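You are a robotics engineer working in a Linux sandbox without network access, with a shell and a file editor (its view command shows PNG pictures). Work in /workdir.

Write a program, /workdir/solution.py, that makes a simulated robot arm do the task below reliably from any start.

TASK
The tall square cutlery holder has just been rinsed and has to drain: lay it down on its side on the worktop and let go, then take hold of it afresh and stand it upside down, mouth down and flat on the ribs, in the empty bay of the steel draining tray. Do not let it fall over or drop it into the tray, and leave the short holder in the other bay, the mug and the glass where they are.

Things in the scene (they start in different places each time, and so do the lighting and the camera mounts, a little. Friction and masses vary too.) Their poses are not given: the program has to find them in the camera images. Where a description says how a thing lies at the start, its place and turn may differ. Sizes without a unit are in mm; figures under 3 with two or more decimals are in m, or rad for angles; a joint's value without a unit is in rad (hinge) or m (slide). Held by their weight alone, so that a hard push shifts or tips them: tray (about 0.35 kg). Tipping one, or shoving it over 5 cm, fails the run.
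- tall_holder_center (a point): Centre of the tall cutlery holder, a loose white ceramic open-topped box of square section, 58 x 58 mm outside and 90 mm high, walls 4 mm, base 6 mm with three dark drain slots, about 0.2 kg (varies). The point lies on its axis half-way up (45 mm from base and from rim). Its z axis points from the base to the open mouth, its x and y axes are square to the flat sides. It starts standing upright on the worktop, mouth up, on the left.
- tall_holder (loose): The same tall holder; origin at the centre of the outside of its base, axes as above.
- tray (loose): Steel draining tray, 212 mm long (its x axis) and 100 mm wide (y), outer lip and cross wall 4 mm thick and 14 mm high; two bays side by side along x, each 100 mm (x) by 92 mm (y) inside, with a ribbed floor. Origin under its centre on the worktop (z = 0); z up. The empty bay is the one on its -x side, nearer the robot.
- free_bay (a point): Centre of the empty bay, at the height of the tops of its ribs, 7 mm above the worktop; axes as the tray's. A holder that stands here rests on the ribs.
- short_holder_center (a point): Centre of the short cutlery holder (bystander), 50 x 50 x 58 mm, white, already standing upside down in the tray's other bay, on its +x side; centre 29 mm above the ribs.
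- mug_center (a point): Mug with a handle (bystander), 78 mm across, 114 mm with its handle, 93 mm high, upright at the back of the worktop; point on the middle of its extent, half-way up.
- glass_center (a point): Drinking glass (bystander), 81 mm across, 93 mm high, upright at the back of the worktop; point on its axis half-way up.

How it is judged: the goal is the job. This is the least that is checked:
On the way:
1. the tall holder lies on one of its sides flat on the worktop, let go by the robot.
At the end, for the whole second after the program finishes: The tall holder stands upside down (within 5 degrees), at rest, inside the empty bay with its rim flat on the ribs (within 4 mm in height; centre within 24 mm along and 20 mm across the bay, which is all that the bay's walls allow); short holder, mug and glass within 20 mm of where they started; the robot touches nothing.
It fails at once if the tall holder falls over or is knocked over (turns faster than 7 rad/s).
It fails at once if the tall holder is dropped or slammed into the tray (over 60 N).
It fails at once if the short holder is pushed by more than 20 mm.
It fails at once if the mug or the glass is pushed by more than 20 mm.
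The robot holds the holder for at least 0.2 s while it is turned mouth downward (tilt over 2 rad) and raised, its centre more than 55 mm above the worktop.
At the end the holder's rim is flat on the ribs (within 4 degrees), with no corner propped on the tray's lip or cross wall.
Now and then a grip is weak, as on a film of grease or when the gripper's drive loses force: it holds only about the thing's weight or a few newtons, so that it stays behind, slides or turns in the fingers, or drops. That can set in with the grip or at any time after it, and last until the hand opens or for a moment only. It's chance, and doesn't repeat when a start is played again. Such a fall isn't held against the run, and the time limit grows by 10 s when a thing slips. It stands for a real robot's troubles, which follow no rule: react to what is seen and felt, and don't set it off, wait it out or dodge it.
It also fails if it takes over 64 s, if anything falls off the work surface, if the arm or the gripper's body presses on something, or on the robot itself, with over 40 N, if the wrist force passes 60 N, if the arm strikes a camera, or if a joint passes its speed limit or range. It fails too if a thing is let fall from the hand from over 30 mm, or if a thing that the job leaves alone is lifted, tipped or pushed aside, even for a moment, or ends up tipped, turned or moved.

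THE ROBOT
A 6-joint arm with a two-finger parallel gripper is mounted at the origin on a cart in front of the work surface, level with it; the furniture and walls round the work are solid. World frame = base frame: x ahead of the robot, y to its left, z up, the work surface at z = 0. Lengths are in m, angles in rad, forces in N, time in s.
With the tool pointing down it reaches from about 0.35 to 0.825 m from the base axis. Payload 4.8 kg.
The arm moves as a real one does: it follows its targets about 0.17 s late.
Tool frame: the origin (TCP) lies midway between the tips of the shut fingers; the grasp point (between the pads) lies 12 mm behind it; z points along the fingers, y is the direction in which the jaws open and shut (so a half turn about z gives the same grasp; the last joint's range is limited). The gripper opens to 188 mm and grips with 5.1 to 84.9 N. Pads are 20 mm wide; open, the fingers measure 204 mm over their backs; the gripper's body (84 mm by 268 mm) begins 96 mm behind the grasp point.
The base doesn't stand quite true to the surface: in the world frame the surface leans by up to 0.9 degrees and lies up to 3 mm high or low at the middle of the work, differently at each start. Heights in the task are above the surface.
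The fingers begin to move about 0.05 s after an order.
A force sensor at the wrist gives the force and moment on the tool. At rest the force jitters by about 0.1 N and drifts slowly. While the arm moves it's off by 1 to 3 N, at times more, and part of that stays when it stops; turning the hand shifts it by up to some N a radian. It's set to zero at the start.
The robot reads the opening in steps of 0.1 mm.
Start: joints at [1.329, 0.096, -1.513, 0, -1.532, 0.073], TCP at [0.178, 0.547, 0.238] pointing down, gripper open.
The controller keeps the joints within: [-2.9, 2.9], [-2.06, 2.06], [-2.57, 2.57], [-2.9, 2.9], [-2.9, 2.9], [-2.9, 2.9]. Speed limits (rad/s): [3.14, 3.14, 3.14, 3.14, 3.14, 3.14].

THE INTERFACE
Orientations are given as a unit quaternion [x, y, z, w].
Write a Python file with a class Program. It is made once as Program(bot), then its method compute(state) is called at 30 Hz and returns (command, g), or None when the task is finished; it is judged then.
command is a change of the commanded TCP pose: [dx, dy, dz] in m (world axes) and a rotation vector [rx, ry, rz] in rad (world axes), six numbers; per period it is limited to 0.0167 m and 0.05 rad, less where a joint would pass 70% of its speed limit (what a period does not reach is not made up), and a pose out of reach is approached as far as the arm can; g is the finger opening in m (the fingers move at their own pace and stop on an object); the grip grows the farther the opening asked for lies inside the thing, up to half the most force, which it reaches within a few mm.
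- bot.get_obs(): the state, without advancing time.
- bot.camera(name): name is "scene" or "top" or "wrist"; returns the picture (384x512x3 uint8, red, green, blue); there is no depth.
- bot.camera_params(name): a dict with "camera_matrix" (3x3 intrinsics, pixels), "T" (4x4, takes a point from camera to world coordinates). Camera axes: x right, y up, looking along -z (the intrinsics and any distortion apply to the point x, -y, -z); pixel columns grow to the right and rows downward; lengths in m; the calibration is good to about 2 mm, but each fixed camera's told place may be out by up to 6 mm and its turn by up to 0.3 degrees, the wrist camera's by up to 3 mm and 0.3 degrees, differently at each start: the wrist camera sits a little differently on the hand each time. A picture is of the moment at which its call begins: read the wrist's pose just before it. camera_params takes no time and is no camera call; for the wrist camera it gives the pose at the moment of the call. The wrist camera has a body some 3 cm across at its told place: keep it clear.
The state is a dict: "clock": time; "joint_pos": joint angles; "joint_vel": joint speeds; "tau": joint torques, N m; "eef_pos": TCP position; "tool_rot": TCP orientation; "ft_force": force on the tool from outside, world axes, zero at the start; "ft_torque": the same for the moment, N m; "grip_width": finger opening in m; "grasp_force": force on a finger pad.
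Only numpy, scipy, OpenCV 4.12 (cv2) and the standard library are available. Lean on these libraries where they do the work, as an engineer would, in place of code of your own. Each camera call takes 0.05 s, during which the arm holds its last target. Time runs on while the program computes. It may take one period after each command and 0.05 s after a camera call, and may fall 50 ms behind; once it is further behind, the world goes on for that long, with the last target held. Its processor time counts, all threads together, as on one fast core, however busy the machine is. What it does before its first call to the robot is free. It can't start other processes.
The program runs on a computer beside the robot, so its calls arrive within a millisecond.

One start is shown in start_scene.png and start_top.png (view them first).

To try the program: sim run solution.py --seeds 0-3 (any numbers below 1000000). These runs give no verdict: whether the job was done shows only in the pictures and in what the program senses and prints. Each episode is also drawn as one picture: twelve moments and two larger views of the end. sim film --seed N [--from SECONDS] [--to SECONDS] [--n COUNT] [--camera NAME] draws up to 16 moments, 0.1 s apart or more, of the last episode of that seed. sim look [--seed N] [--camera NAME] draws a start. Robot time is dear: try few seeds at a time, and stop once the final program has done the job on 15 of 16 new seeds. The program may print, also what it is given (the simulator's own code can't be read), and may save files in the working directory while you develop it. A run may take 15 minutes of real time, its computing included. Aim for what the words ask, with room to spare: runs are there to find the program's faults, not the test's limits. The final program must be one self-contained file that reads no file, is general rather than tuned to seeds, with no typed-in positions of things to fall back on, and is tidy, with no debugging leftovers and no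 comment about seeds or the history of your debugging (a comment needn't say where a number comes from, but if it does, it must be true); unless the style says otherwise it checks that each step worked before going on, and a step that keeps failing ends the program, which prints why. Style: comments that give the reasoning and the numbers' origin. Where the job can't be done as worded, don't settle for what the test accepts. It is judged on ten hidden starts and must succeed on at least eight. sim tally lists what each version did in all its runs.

View /workdir/start_scene.png

View /workdir/start_top.png

```bash
cd /workdir; ls -la; sim --help; sim run --help; sim look --help; nproc; python3 -c "import numpy,scipy,cv2;print(numpy.__version__,scipy.__version__,cv2.__version__)"
```

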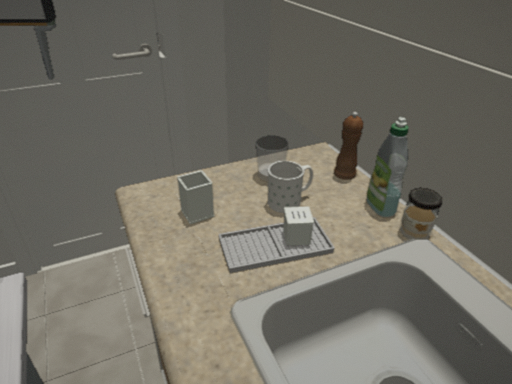

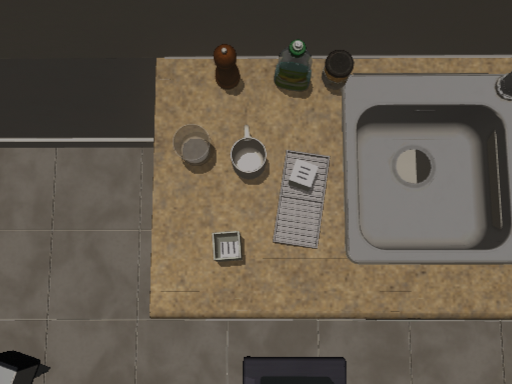

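```text
total 488
drwxr-xr-x  3 agent agent   4096 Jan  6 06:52 .
drwxr-xr-x 23 root  root    4096 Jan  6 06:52 ..
drwxr-xr-x  2 agent agent   4096 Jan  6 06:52 pics
-rw-r--r--  1 agent agent 274717 Jan  1  1970 start_scene.png
-rw-r--r--  1 agent agent 208264 Jan  1  1970 start_top.png
usage: sim [-h] {run,look,film,tally} ...

positional arguments:
  {run,look,film,tally}

options:
  -h, --help            show this help message and exit
usage: sim run [-h] [--seeds SEEDS] [--film] program

positional arguments:
  program

options:
  -h, --help     show this help message and exit
  --seeds SEEDS
  --film
usage: sim look [-h] [--seed SEED] [--camera CAMERA]

options:
  -h, --help       show this help message and exit
  --seed SEED
  --camera CAMERA
4
2.3.5 1.16.1 4.12.0
```

```bash
cd /workdir; mkdir -p data; cat > probe.py <<'E'
import numpy as np, cv2, pickle, time, os
class Program:
    def __init__(s,bot):
        s.bot=bot
        d={'obs':bot.get_obs()}
        for c in ('scene','top','wrist'):
            d[c]=(bot.camera(c),bot.camera_params(c))
        np.set_printoptions(precision=4,suppress=True)
        print(d['obs'])
        for c in ('scene','top','wrist'): print(c,d[c][1])
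        n=len(os.listdir('/workdir/data'))
        pickle.dump(d,open('/workdir/data/s%d_%d.pkl'%(n,os.getpid()),'wb'))
    def compute(s,st): return None
E
sim run probe.py --seeds 0-1; ls data pics
```

```text
seed 0: ran (1.45 s)
  peaks (forces smoothed over 0.04 s; joint_speed as a share of its limit): {'wrist_N': 0.05, 'joint_speed': 0.0}
  printed:
    {'clock': 0.0, 'joint_pos': array([ 1.3287,  0.1013, -1.5132,  0.0046, -1.5281,  0.0732]), 'joint_vel': array([ 0.0014, -0.0008, -0.0011, -0.0005, -0.0022,  0.    ]), 'tau': array([ -0.0218, -22.8128,  25.7399,  -1.2372,  -0.0327,   0.0071]), 'eef_pos': array([0.1768, 0.5485, 0.2353]), 'tool_rot': array([ 0.8094,  0.5872, -0.0019, -0.0014]), 'ft_force': array([0., 0., 0.]), 'ft_torque': array([-0.0001, -0.0008,  0.0005]), 'grasp_force': 0.0, 'grip_width': 0.188136}
    scene {'camera_matrix': array([[394.6992,   0.    , 248.9588],
           [  0.    , 394.6992, 191.4375],
           [  0.    ,   0.    ,   1.    ]]), 'T': array([[ 0.906 ,  0.2534, -0.3391,  0.3078],
           [-0.4221,  0.4816, -0.768 , -0.5072],
           [-0.0313,  0.839 ,  0.5433,  0.5175],
           [ 0.    ,  0.    ,  0.    ,  1.    ]])}
    top {'camera_matrix': array([[602.3711,   0.    , 246.0819],
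           [  0.    , 602.3711, 188.3272],
           [  0.    ,   0.    ,   1.    ]]), 'T': array([[ 0.0026,  0.9914, -0.1306,  0.4466],
           [-1.    ,  0.0018, -0.0066,  0.1568],
           [-0.0063,  0.1306,  0.9914,  1.3657],
           [ 0.    ,  0.    ,  0.    ,  1.    ]])}
    wrist {'camera_matrix': array([[332.6571,   0.    , 254.6557],
           [  0.    , 332.6571, 193.9396],
           [  0.    ,   0.    ,   1.    ]]), 'T': array([[ 0.9509,  0.3018,  0.0685,  0.1749],
           [-0.3095,  0.9306,  0.1956,  0.6177],
           [-0.0047, -0.2072,  0.9783,  0.4364],
           [ 0.    ,  0.    ,  0.    ,  1.    ]])}
seed 1: ran (1.45 s)
  peaks (forces smoothed over 0.04 s; joint_speed as a share of its limit): {'wrist_N': 0.14, 'joint_speed': 0.0}
  printed:
    {'clock': 0.0, 'joint_pos': array([ 1.3326,  0.1013, -1.5133,  0.0045, -1.5282,  0.0736]), 'joint_vel': array([-0.0022,  0.0003, -0.001 , -0.0022,  0.0017,  0.0022]), 'tau': array([ -0.2793, -22.5351,  25.8043,  -1.2094,   0.0692,   0.0165]), 'eef_pos': array([0.1747, 0.5491, 0.2353]), 'tool_rot': array([ 0.8084,  0.5887, -0.0019, -0.0013]), 'ft_force': array([0., 0., 0.]), 'ft_torque': array([0.0097, 0.0065, 0.0037]), 'grasp_force': 0.0, 'grip_width': 0.188136}
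    scene {'camera_matrix': array([[394.6992,   0.    , 248.9588],
           [  0.    , 394.6992, 191.4375],
           [  0.    ,   0.    ,   1.    ]]), 'T': array([[ 0.9032,  0.2478, -0.3504,  0.3304],
           [-0.429 ,  0.4962, -0.7548, -0.4841],
           [-0.0131,  0.8321,  0.5545,  0.5267],
           [ 0.    ,  0.    ,  0.    ,  1.    ]])}
    top {'camera_matrix': array([[602.3711,   0.    , 246.0819],
           [  0.    , 602.3711, 188.3272],
           [  0.    ,   0.    ,   1.    ]]), 'T': array([[-0.0191,  0.9954, -0.094 ,  0.4629],
           [-0.9998, -0.0185,  0.0074,  0.1586],
           [ 0.0057,  0.0941,  0.9955,  1.3602],
           [ 0.    ,  0.    ,  0.    ,  1.    ]])}
    wrist {'camera_matrix': array([[332.6571,   0.    , 254.6557],
           [  0.    , 332.6571, 193.9396],
           [  0.    ,   0.    ,   1.    ]]), 'T': array([[ 0.952 ,  0.2985,  0.0677,  0.1725],
           [-0.3061,  0.9316,  0.196 ,  0.6184],
           [-0.0046, -0.2073,  0.9783,  0.4364],
           [ 0.    ,  0.    ,  0.    ,  1.    ]])}
2 run
data:
s0_885.pkl
s1_886.pkl

pics:
```

```bash
cd /workdir; sim run probe.py --seeds 2-11 >/dev/null; ls data pics; cat > v.py <<'E'
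import pickle,glob,cv2,numpy as np
fs=sorted(glob.glob('data/s*.pkl'),key=lambda f:int(f.split('_')[1][:-4]))
D=[pickle.load(open(f,'rb')) for f in fs]
for c in ('top','scene'):
    cv2.imwrite('m_%s.png'%c,np.vstack([np.hstack([d[c][0][...,::-1] for d in D[i:i+3]]) for i in (0,3,6,9)]))
cv2.imwrite('m_w.png',D[0]['wrist'][0][...,::-1])
E
python3 v.py; sim tally
```

View /workdir/m_top.png

View /workdir/m_scene.png

View /workdir/m_w.png

```text
data:
s0_885.pkl
s10_988.pkl
s11_991.pkl
s1_886.pkl
s2_921.pkl
s3_925.pkl
s4_927.pkl
s5_924.pkl
s6_955.pkl
s7_958.pkl
s8_961.pkl
s9_964.pkl

pics:
version 1, probe.py: 12 runs, on seeds 0-11; peak wrist force 2 N, highest fall 0 mm, largest shift of a thing to be left alone 0 mm
The program as it stands hasn't run.
```

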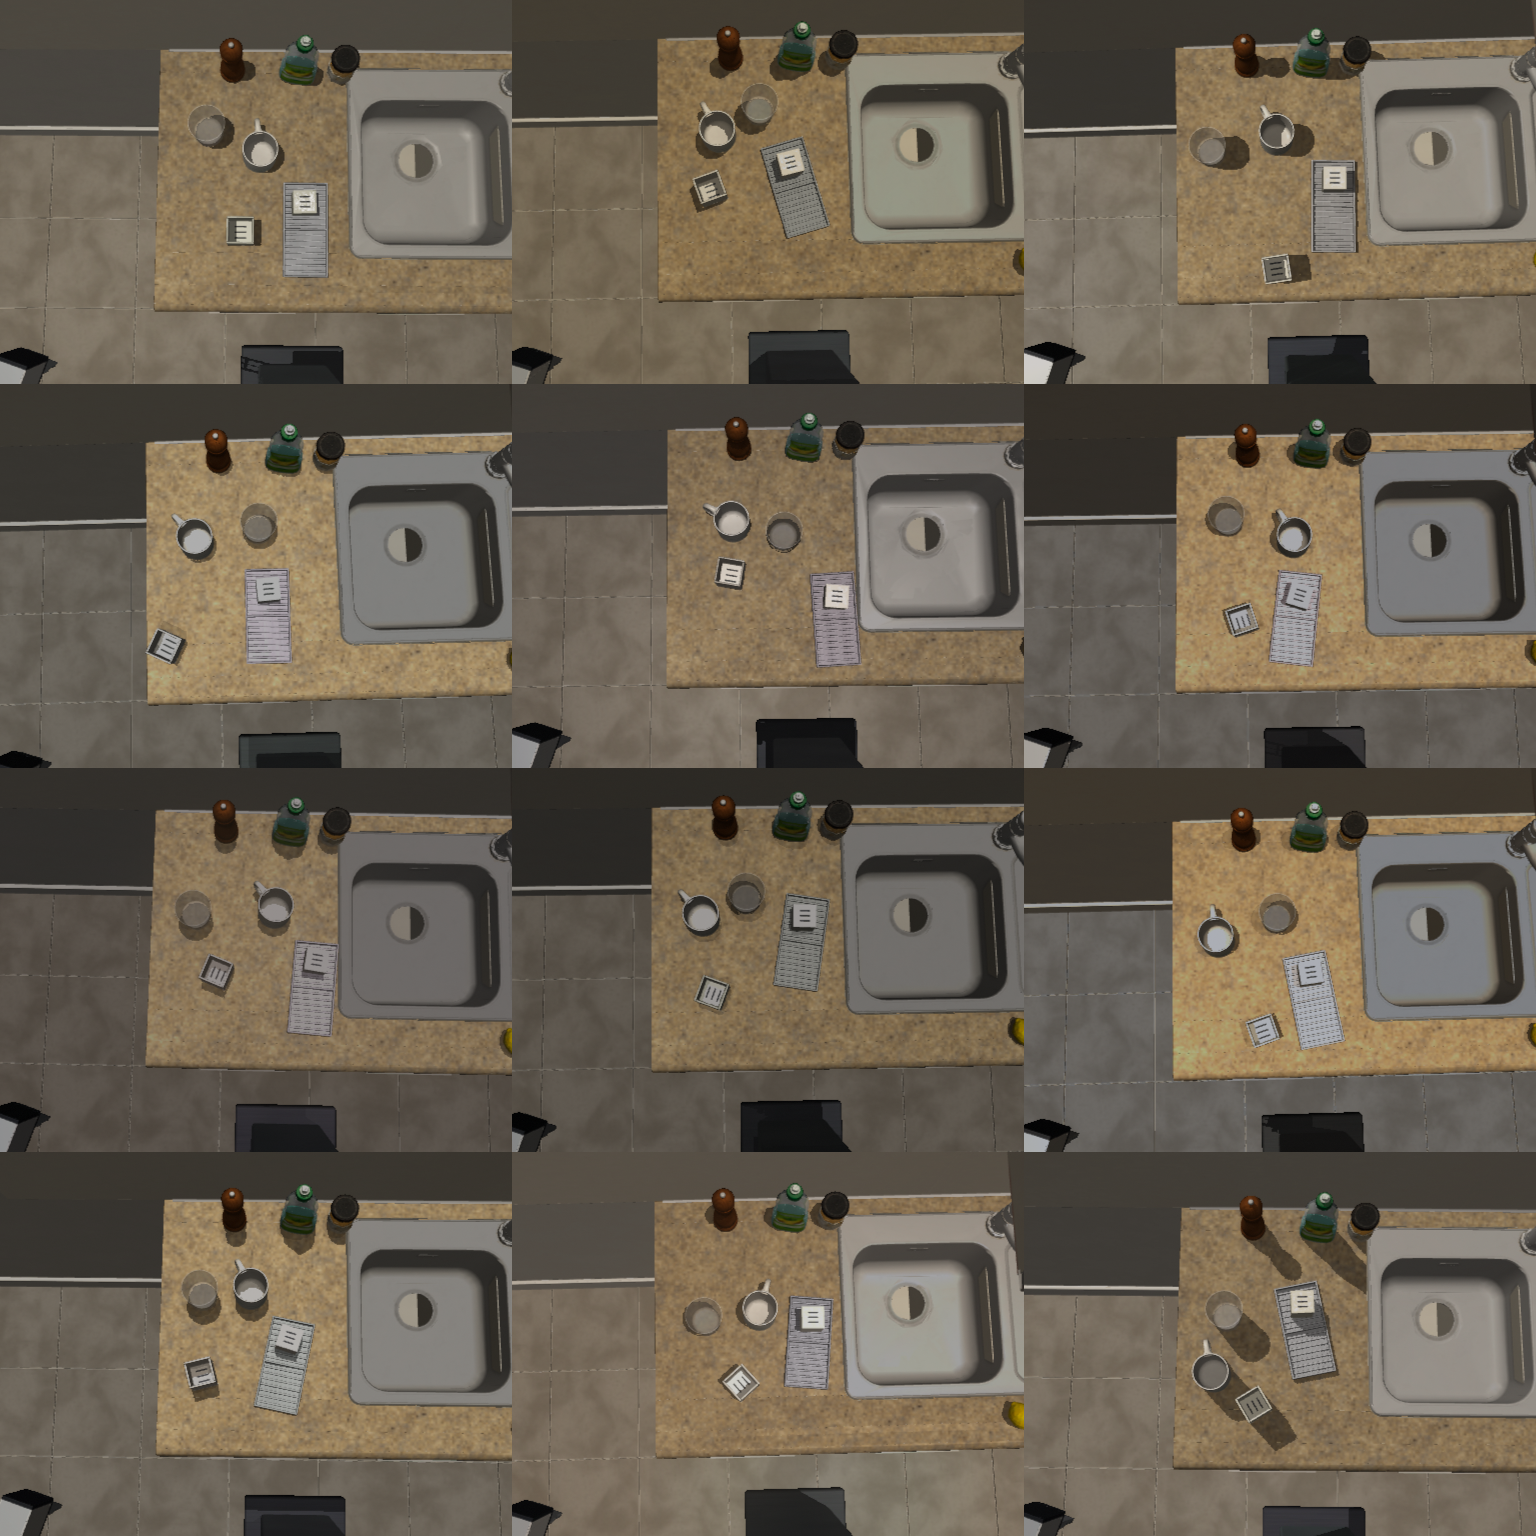

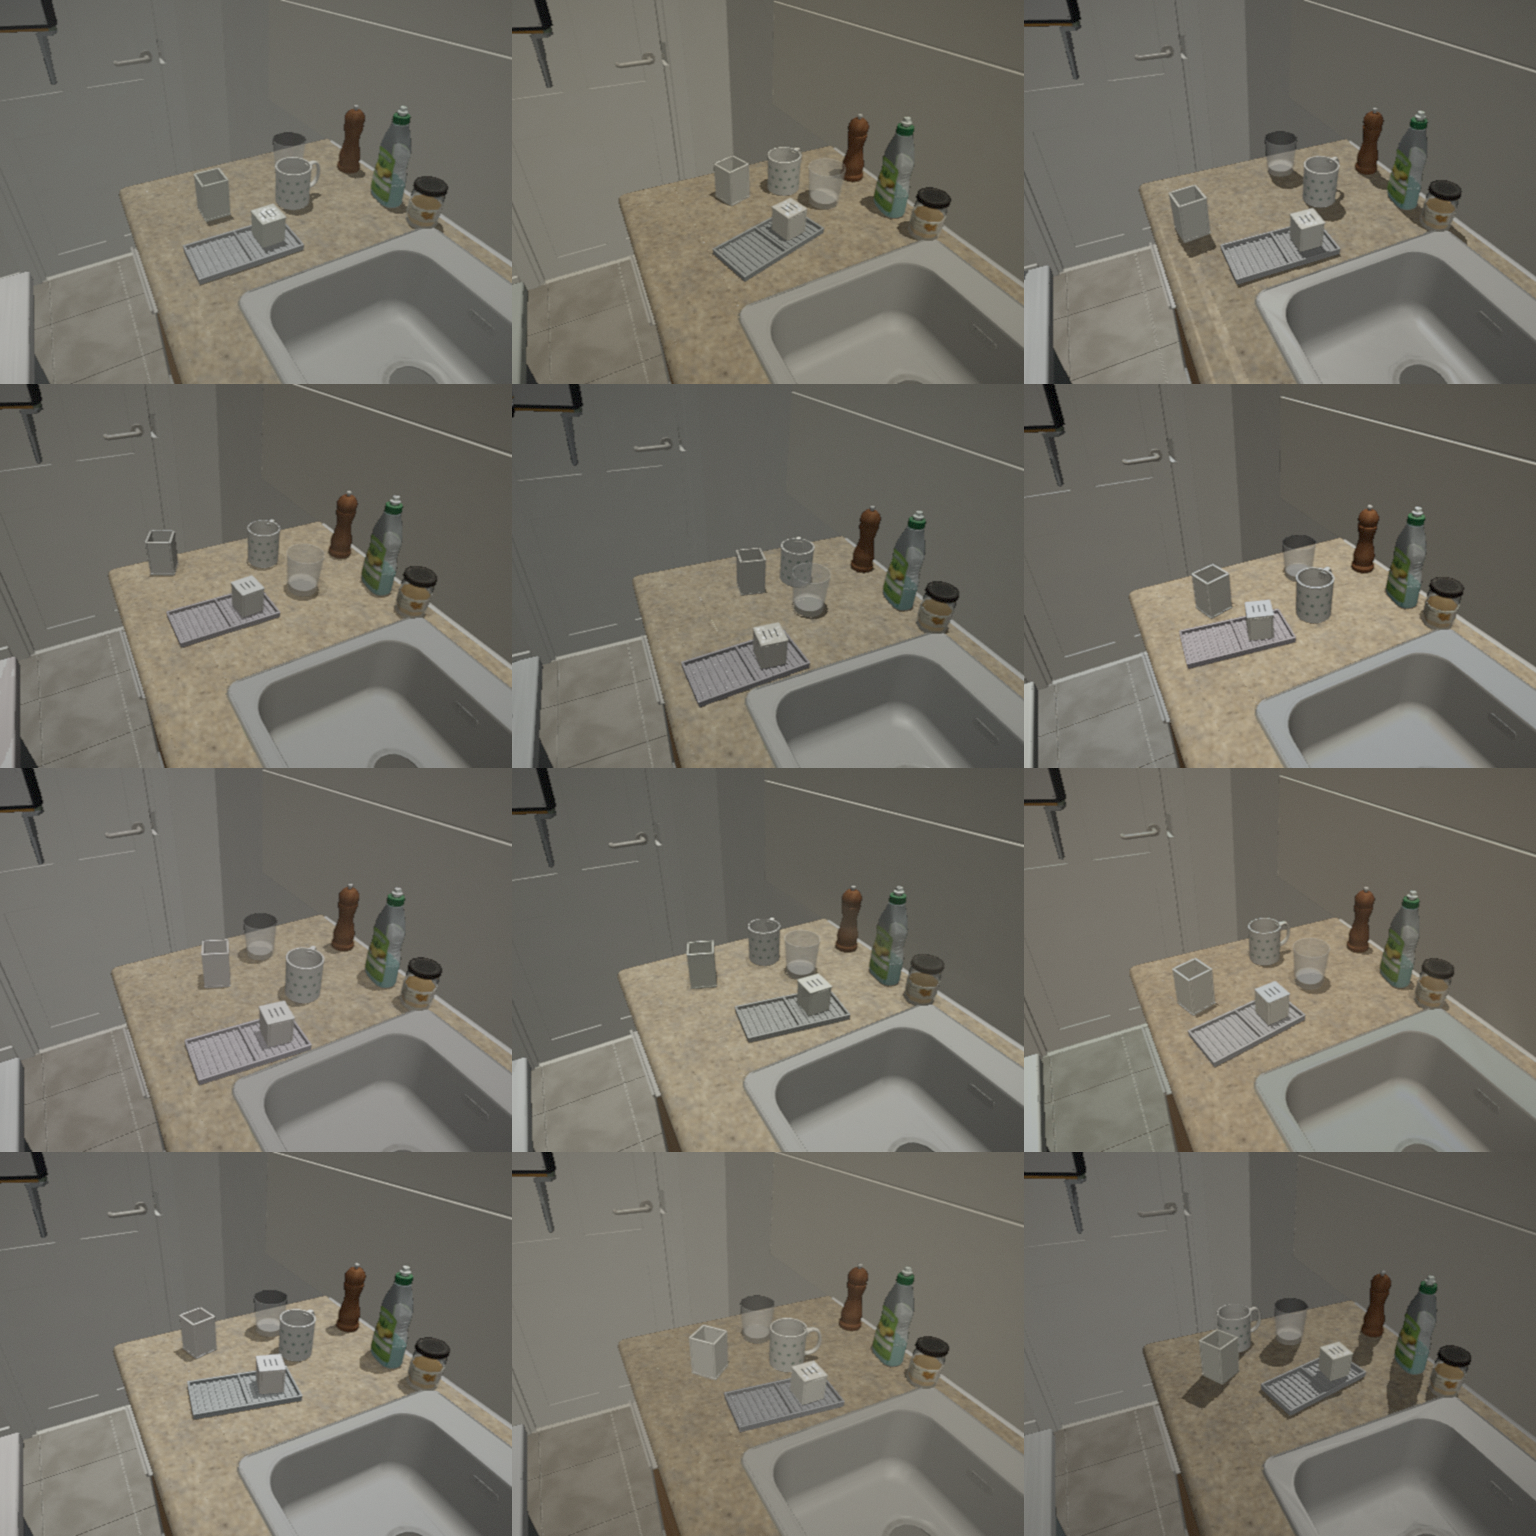

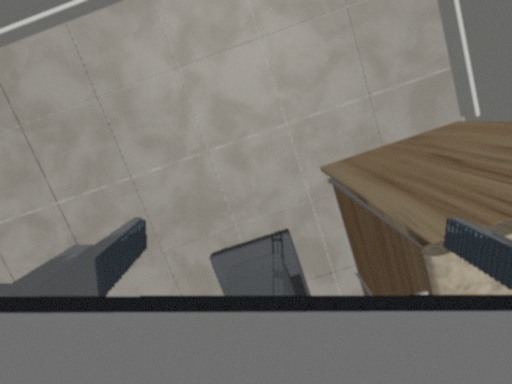

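```bash
cd /workdir; mkdir -p d2; cat > probe2.py <<'E'
import numpy as np, cv2, pickle, time, os
from scipy.spatial.transform import Rotation as R
def down(yaw): return R.from_euler('z',yaw)*R.from_euler('x',np.pi)
class Program:
    def __init__(s,bot):
        s.bot=bot; s.st=bot.get_obs(); s.p=s.st['eef_pos'].copy(); s.r=R.from_quat(s.st['tool_rot']); s.g=.188
        s.log=[]; s.pics=[]; s.gen=s.run()
    def move(s,p,r,T):
        p0,r0=s.p.copy(),s.r; rv=(r*r0.inv()).as_rotvec(); n=int(T*30)
        for i in range(1,n+1):
            u=i/n; u=u*u*(3-2*u)
            pp=p0+(np.array(p)-p0)*u; rr=R.from_rotvec(rv*u)*r0
            c=np.r_[pp-s.p,(rr*s.r.inv()).as_rotvec()]; s.p,s.r=pp,rr
            yield c
        for i in range(15): yield np.zeros(6)
    def snap(s,cs=('wrist',)):
        for c in cs:
            o=s.bot.get_obs(); pr=s.bot.camera_params(c); s.pics.append((c,s.bot.camera(c),pr,o))
    def run(s):
        s.snap(('top','scene','wrist'))
        yield from s.move([.45,.15,.25],down(0),2); s.snap()
        yield from s.move([.48,.15,.16],down(0),1); s.snap()
        s.g=.1
        yield from s.move([.5,.15,.2],R.from_euler('x',.8)*down(np.pi/2),2.2); s.snap(('wrist','scene','top'))
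        s.g=.058
        yield from s.move([.5,.15,.2],R.from_euler('x',-.8)*down(np.pi/2),2.2); s.snap(('wrist','scene','top'))
        s.g=0
        yield from s.move([.55,.05,.2],R.from_euler('y',-.7)*down(0),2.4); s.snap(('wrist','scene','top'))
        s.g=.12
        yield from s.move([.45,.1,.2],R.from_euler('y',.7)*down(0),2.4); s.snap(('wrist','scene','top'))
        pickle.dump((s.log,s.pics),open('/workdir/d2/k%d.pkl'%os.getpid(),'wb'))
    def compute(s,st):
        s.st=st
        c=next(s.gen,None)
        s.log.append((st,s.p.copy(),s.r.as_quat(),s.g))
        return None if c is None else (c,s.g)
E
sim run probe2.py --seeds 0; ls pics d2
```

```text
seed 0: ran (17.35 s)
  peaks (forces smoothed over 0.04 s; joint_speed as a share of its limit): {'wrist_N': 2.29, 'joint_speed': 0.58}
seed 0 drawn, picture: /workdir/pics/film_13_0.png
1 run
d2:
k1043.pkl

pics:
film_13_0.png
```

```bash
cd /workdir; cat > v2.py <<'E'
import pickle,glob,cv2,numpy as np
from scipy.spatial.transform import Rotation as R
np.set_printoptions(precision=4,suppress=True,linewidth=200)
log,pics=pickle.load(open(glob.glob('d2/k*')[0],'rb'))
W=[p for p in pics if p[0]=='wrist'][1:]; S=[p for p in pics if p[0]=='scene'][1:]; T=[p for p in pics if p[0]=='top'][1:]
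L=[p[1][...,::-1] for p in W+S+T[:2]]
cv2.imwrite('m_w.png',np.vstack([np.hstack(L[i:i+3]) for i in (0,3,6,9)]))
for c,im,pr,o in W:
    Tt=np.eye(4);Tt[:3,:3]=R.from_quat(o['tool_rot']).as_matrix();Tt[:3,3]=o['eef_pos']
    print(o['joint_pos'],o['eef_pos'],o['ft_force'],o['ft_torque'],o['grip_width'])
print(np.linalg.inv(Tt)@pr['T'])
for st,p,q,g in log[::6]:
    print('%.2f'%st['clock'],(st['eef_pos']-p)*1000,np.degrees((R.from_quat(st['tool_rot'])*R.from_quat(q).inv()).magnitude()).round(2),st['ft_force'].round(1),st['ft_torque'].round(2),g,round(st['grip_width'],4))
E
python3 v2.py
```

View /workdir/m_w.png

View /workdir/pics/film_13_0.png

```text
[ 0.4086 -0.1657 -1.7419 -0.0048 -1.5665  0.4091] [0.451  0.1477 0.2531] [ 0.6197 -0.5368 -0.3549] [-0.042  -0.0142 -0.0196] 0.18803199999999998
[ 0.3856 -0.0676 -1.8204 -0.0048 -1.3888  0.3857] [0.4814 0.1483 0.1633] [ 0.4406 -0.4394  0.0951] [-0.0273 -0.0176 -0.0084] 0.18803199999999998
[-0.1782  0.0046 -1.8189  0.7862 -1.5154 -1.8761] [0.5009 0.148  0.2026] [-0.5875  0.2298  0.5363] [-0.9447  0.0228  0.0055] 0.100048
[ 0.7419  0.3432 -1.5575 -0.5764 -1.8012 -0.7996] [0.5012 0.1483 0.2031] [-0.3394 -0.3773 -0.7014] [ 0.9276  0.0103 -0.0051] 0.05803199999999999
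[ 0.2844 -0.5954 -2.3397 -0.2792 -0.7379  0.4285] [0.5509 0.0482 0.2031] [ 0.5299 -0.3135  0.4725] [-0.0105  0.8135 -0.0217] 0.000416
[ 0.2038  0.4508 -1.304   0.1434 -2.0705  0.2251] [0.4514 0.0984 0.2031] [ 0.6429 -0.435  -0.7124] [-0.0209 -0.8642 -0.0081] 0.120016
[[ 0.001   0.9786  0.206   0.0649]
 [ 1.     -0.001  -0.     -0.0243]
 [ 0.0002  0.206  -0.9786 -0.201 ]
 [ 0.      0.      0.      1.    ]]
0.00 [-0.2251  0.3284 -0.0121] 0.06 [0. 0. 0.] [-0. -0.  0.] 0.188 0.1881
0.35 [-10.1828  14.827   -0.0612] 2.56 [-0.4  0.7 -0.6] [ 0.01  0.04 -0.  ] 0.188 0.188
0.55 [-22.0998  31.9683   1.9557] 5.97 [-0.9  1.3 -1.3] [0.06 0.05 0.  ] 0.188 0.188
0.75 [-29.4317  43.7789   1.9591] 8.2 [-2.3 -0.5  0.7] [0.04 0.03 0.01] 0.188 0.188
0.95 [-34.9208  52.8204   2.033 ] 9.81 [-0.9 -0.7 -1.1] [ 0.03  0.02 -0.01] 0.188 0.188
1.15 [-37.4684  57.2801   2.1054] 10.61 [ 0.9  0.2 -0.1] [-0.01 -0.    0.  ] 0.188 0.188
1.35 [-37.0242  57.0174   2.1939] 10.56 [-0.5  1.3 -2.2] [-0.02 -0.02 -0.02] 0.188 0.188
1.55 [-33.5533  51.9665   2.3724] 9.65 [0.3 0.7 0.3] [-0.03 -0.02 -0.01] 0.188 0.188
1.75 [-28.4289  40.6849   1.6242] 7.83 [ 0.3  0.3 -0.8] [-0.07 -0.02 -0.01] 0.188 0.188
1.95 [-18.4722  22.2184   2.3125] 4.76 [ 3.3 -2.6 -0.6] [-0.26 -0.15 -0.02] 0.188 0.188
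2.15 [-6.1534  3.6428  3.0579] 1.31 [ 0.5 -0.7 -0.6] [-0.1  -0.06 -0.02] 0.188 0.188
2.35 [ 0.0381 -2.6415  3.2523] 0.28 [ 0.6 -0.6 -0.3] [-0.02 -0.04 -0.01] 0.188 0.188
2.55 [ 0.889  -2.3552  3.1303] 0.28 [ 0.4 -0.5 -0.4] [-0.02 -0.02 -0.01] 0.188 0.188
2.80 [-0.3421 -2.2539  7.444 ] 0.29 [ 0.6 -0.5 -0.3] [-0.03 -0.02 -0.01] 0.188 0.188
3.00 [-3.6561 -1.0107 23.384 ] 0.32 [ 0.3 -1.4  1.5] [-0.01 -0.04  0.  ] 0.188 0.188
3.20 [-6.8181  0.016  29.2227] 0.35 [ 0.1 -1.   0.1] [-0.03  0.   -0.01] 0.188 0.188
3.40 [-6.8969 -0.7229 27.4263] 0.32 [-0.1 -1.1  0.4] [-0.02 -0.02 -0.01] 0.188 0.188
3.60 [-3.7799 -1.5248 18.0102] 0.28 [ 0.1 -0.5 -1.4] [-0.05 -0.03 -0.01] 0.188 0.188
3.80 [ 0.751  -1.6524  5.6299] 0.28 [ 0.8 -0.8 -0.4] [-0.03 -0.03 -0.01] 0.188 0.188
4.00 [ 1.4578 -1.6738  3.5618] 0.28 [ 0.2 -0.4 -0.1] [-0.03 -0.02 -0.01] 0.188 0.188
4.20 [ 1.3575 -1.7012  3.2619] 0.29 [ 0.4 -0.4  0.1] [-0.03 -0.02 -0.01] 0.1 0.188
4.45 [ 0.7491 -1.9096  0.9263] 2.8 [ 0.8 -0.1 -0.1] [-0.02 -0.03 -0.01] 0.1 0.1618
4.65 [-0.2757 -2.0555 -1.751 ] 6.49 [ 0.8 -0.5 -0.3] [-0.04 -0.01  0.  ] 0.1 0.1138
4.85 [-4.4156 -2.2371 -3.133 ] 9.74 [-0.1 -1.3 -0.8] [-0.13  0.12 -0.01] 0.1 0.1003
5.05 [-5.0396 -1.4212 -4.1152] 11.85 [ 0.5 -0.5 -0.2] [-0.19  0.11 -0.02] 0.1 0.1
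5.25 [-5.6972 -1.1543 -4.894 ] 12.98 [ 0.3 -1.6  0.5] [-0.31  0.17  0.01] 0.1 0.1
5.45 [-5.7309 -0.8913 -5.2788] 13.04 [-0.7 -0.1  0.5] [-0.44  0.24  0.02] 0.1 0.1
5.65 [-6.7945 -3.5628 -6.5559] 12.68 [-1.3 -0.  -0.3] [-0.64  0.29  0.04] 0.1 0.1
5.85 [-6.9906 -3.2679 -6.4487] 11.32 [ 0.2 -0.4  0. ] [-0.72  0.16 -0.  ] 0.1 0.1
6.05 [-3.4873 -3.6715 -5.5934] 9.2 [ 1.4 -0.1  0. ] [-0.85  0.02 -0.08] 0.1 0.1
6.25 [-2.5306 -4.057  -4.2724] 6.12 [-0.8 -0.5  0.4] [-0.89  0.07  0.02] 0.1 0.1
6.45 [-1.6157 -4.0345 -2.6835] 2.23 [-0.2  0.1  0.3] [-0.92  0.03 -0.  ] 0.1 0.1
6.65 [-0.2777 -2.7305  0.4433] 0.43 [ 0.  -0.1  0.4] [-0.92  0.03  0.01] 0.1 0.1
6.85 [ 0.701  -2.1178  2.2566] 0.26 [-0.2  0.1  0.5] [-0.94  0.02  0.01] 0.1 0.1
7.20 [ 1.1533 -1.8839  2.9623] 1.04 [-0.6  0.3  0.3] [-0.93  0.04  0.02] 0.058 0.0947
7.40 [ 0.9192 -4.2881  1.0023] 4.59 [-0.6  0.1  0.3] [-0.98  0.03  0.02] 0.058 0.06
7.60 [ 1.1974 -4.5551  1.3223] 7.62 [-0.1 -0.4 -0.3] [-0.91  0.02 -0.  ] 0.058 0.058
7.80 [ 0.5329 -4.0932  0.9153] 9.98 [-0.   0.3  0.4] [-0.71  0.02 -0.  ] 0.058 0.058
8.00 [-0.0989 -4.0604  0.4456] 11.55 [-1.  -0.4  0.4] [-0.49  0.03  0.01] 0.058 0.058
8.20 [-2.4721 -2.2985  3.1217] 12.71 [-1.1  1.3  0.8] [-0.15  0.01 -0.  ] 0.058 0.058
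8.40 [-3.673   0.4273  2.8064] 12.71 [-0.5 -0.3  1.1] [ 0.03  0.03 -0.01] 0.058 0.058
8.60 [-1.2287  2.0944  2.0222] 12.09 [ 0.1 -0.5 -0.7] [0.31 0.01 0.  ] 0.058 0.058
8.80 [-1.1498  1.8848  1.4148] 10.44 [ 0.2  0.4 -0.6] [ 0.56 -0.01  0.  ] 0.058 0.058
9.00 [-1.0729  1.7551  0.9619] 7.94 [-0.5 -0.5  0.2] [ 0.75  0.01 -0.01] 0.058 0.058
9.20 [-0.9246  1.5066  0.8542] 4.57 [-0.3 -0.3 -0.9] [ 0.89  0.02 -0.  ] 0.058 0.058
9.40 [ 0.3234 -0.3857  2.0593] 1.05 [-0.6  0.  -0.6] [0.96 0.02 0.01] 0.058 0.058
9.60 [ 0.9971 -1.352   2.9996] 0.35 [-0.1 -0.4 -0.4] [ 0.93  0.01 -0.01] 0.058 0.058
9.80 [ 1.1394 -1.6102  3.1319] 0.27 [-0.3 -0.4 -0.7] [ 0.93  0.01 -0.01] 0 0.058
10.15 [-0.1181  0.9444  3.1349] 2.96 [-0.2 -0.2 -0.7] [0.93 0.01 0.  ] 0 0.0318
10.35 [-0.7867  5.7068  3.4662] 6.7 [-0.3 -0.5 -0.9] [ 0.93  0.02 -0.  ] 0 0.001
10.55 [-2.2753  7.5077  3.5892] 9.77 [ 0.2 -0.  -0. ] [ 0.86  0.03 -0.01] 0 0.0004
10.75 [-3.1825  9.1474  3.7711] 12.13 [-0.2 -0.9  0.5] [0.75 0.03 0.01] 0 0.0004
10.95 [-3.8182 10.1747  3.982 ] 13.7 [ 1.2 -0.6 -0.5] [0.62 0.05 0.01] 0 0.0004
11.15 [-4.1508 10.6053  4.2799] 14.45 [-0.6  0.1 -0.7] [0.46 0.15 0.01] 0 0.0004
11.35 [-4.343  10.3431  4.61  ] 14.42 [ 0.  -0.1  0.4] [0.35 0.22 0.01] 0 0.0004
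11.55 [-6.5516  7.8697  4.2733] 13.8 [ 0.1 -0.3 -0.1] [0.19 0.37 0.  ] 0 0.0004
11.75 [-6.0084  6.486   4.0065] 12.15 [ 0.6 -1.7  0.5] [ 0.08  0.53 -0.02] 0 0.0004
11.95 [-5.0145  4.3886  3.7622] 9.68 [ 1.9 -1.1 -0.2] [ 0.03  0.65 -0.01] 0 0.0004
12.15 [-4.1399  2.7094  2.8904] 6.29 [ 1.2 -0.8 -0.1] [-0.    0.74 -0.01] 0 0.0004
12.35 [-2.424  -0.7608  2.7718] 2.32 [ 0.3 -0.1  0.2] [-0.02  0.81 -0.  ] 0 0.0004
12.55 [-0.0118 -1.739   3.1984] 0.46 [ 0.5 -0.2  0.6] [-0.01  0.83 -0.01] 0 0.0004
12.75 [ 0.7813 -1.8241  3.074 ] 0.29 [ 0.4 -0.4  0.6] [-0.    0.82 -0.01] 0 0.0004
13.10 [ 1.9953 -2.2386  3.06  ] 0.81 [ 0.7 -0.3  0.4] [-0.    0.81 -0.01] 0.12 0.0057
13.30 [ 4.2665 -4.5503  1.8465] 3.34 [ 0.5 -1.  -0.5] [-0.02  0.86 -0.02] 0.12 0.0504
13.50 [ 7.8753 -5.9697  2.7441] 5.75 [-0.1 -0.2  0.1] [-0.01  0.75 -0.01] 0.12 0.0988
13.70 [10.4823 -7.4136  2.7884] 7.66 [ 0.4 -0.8  0.1] [-0.03  0.64 -0.  ] 0.12 0.1196
13.90 [12.3592 -8.3798  2.8304] 9.02 [-0.4 -1.1  0.5] [-0.    0.49 -0.01] 0.12 0.12
14.10 [13.4769 -8.8623  2.7364] 9.83 [ 0.1 -0.1  1.5] [-0.03  0.28 -0.01] 0.12 0.12
14.30 [13.8903 -8.9193  2.6168] 10.09 [ 0.6 -0.1  0.4] [-0.02  0.06 -0.02] 0.12 0.12
14.50 [16.9635 -7.837   2.0609] 10.3 [3.2 0.7 0.7] [ 0.04 -0.36 -0.01] 0.12 0.12
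14.70 [15.5321 -7.2898  1.2971] 9.41 [ 0.7 -0.4 -0.8] [-0.03 -0.39  0.  ] 0.12 0.12
14.90 [13.7308 -6.3233  0.5665] 8.01 [ 0.  -1.  -0.8] [-0.02 -0.55 -0.01] 0.12 0.12
15.10 [11.1913 -5.0379 -0.0187] 6.06 [0.2 0.3 0.2] [-0.02 -0.7   0.  ] 0.12 0.12
15.30 [ 7.8199 -3.4188 -0.3245] 3.53 [ 0.5 -0.7 -1.1] [-0.02 -0.85  0.  ] 0.12 0.12
15.50 [ 3.106  -2.0287  1.5735] 0.88 [ 0.4 -0.8 -0.4] [-0.03 -0.85 -0.01] 0.12 0.12
15.70 [ 1.8104 -1.7304  2.7559] 0.36 [ 0.7 -0.5 -0.5] [-0.03 -0.86 -0.01] 0.12 0.12
```

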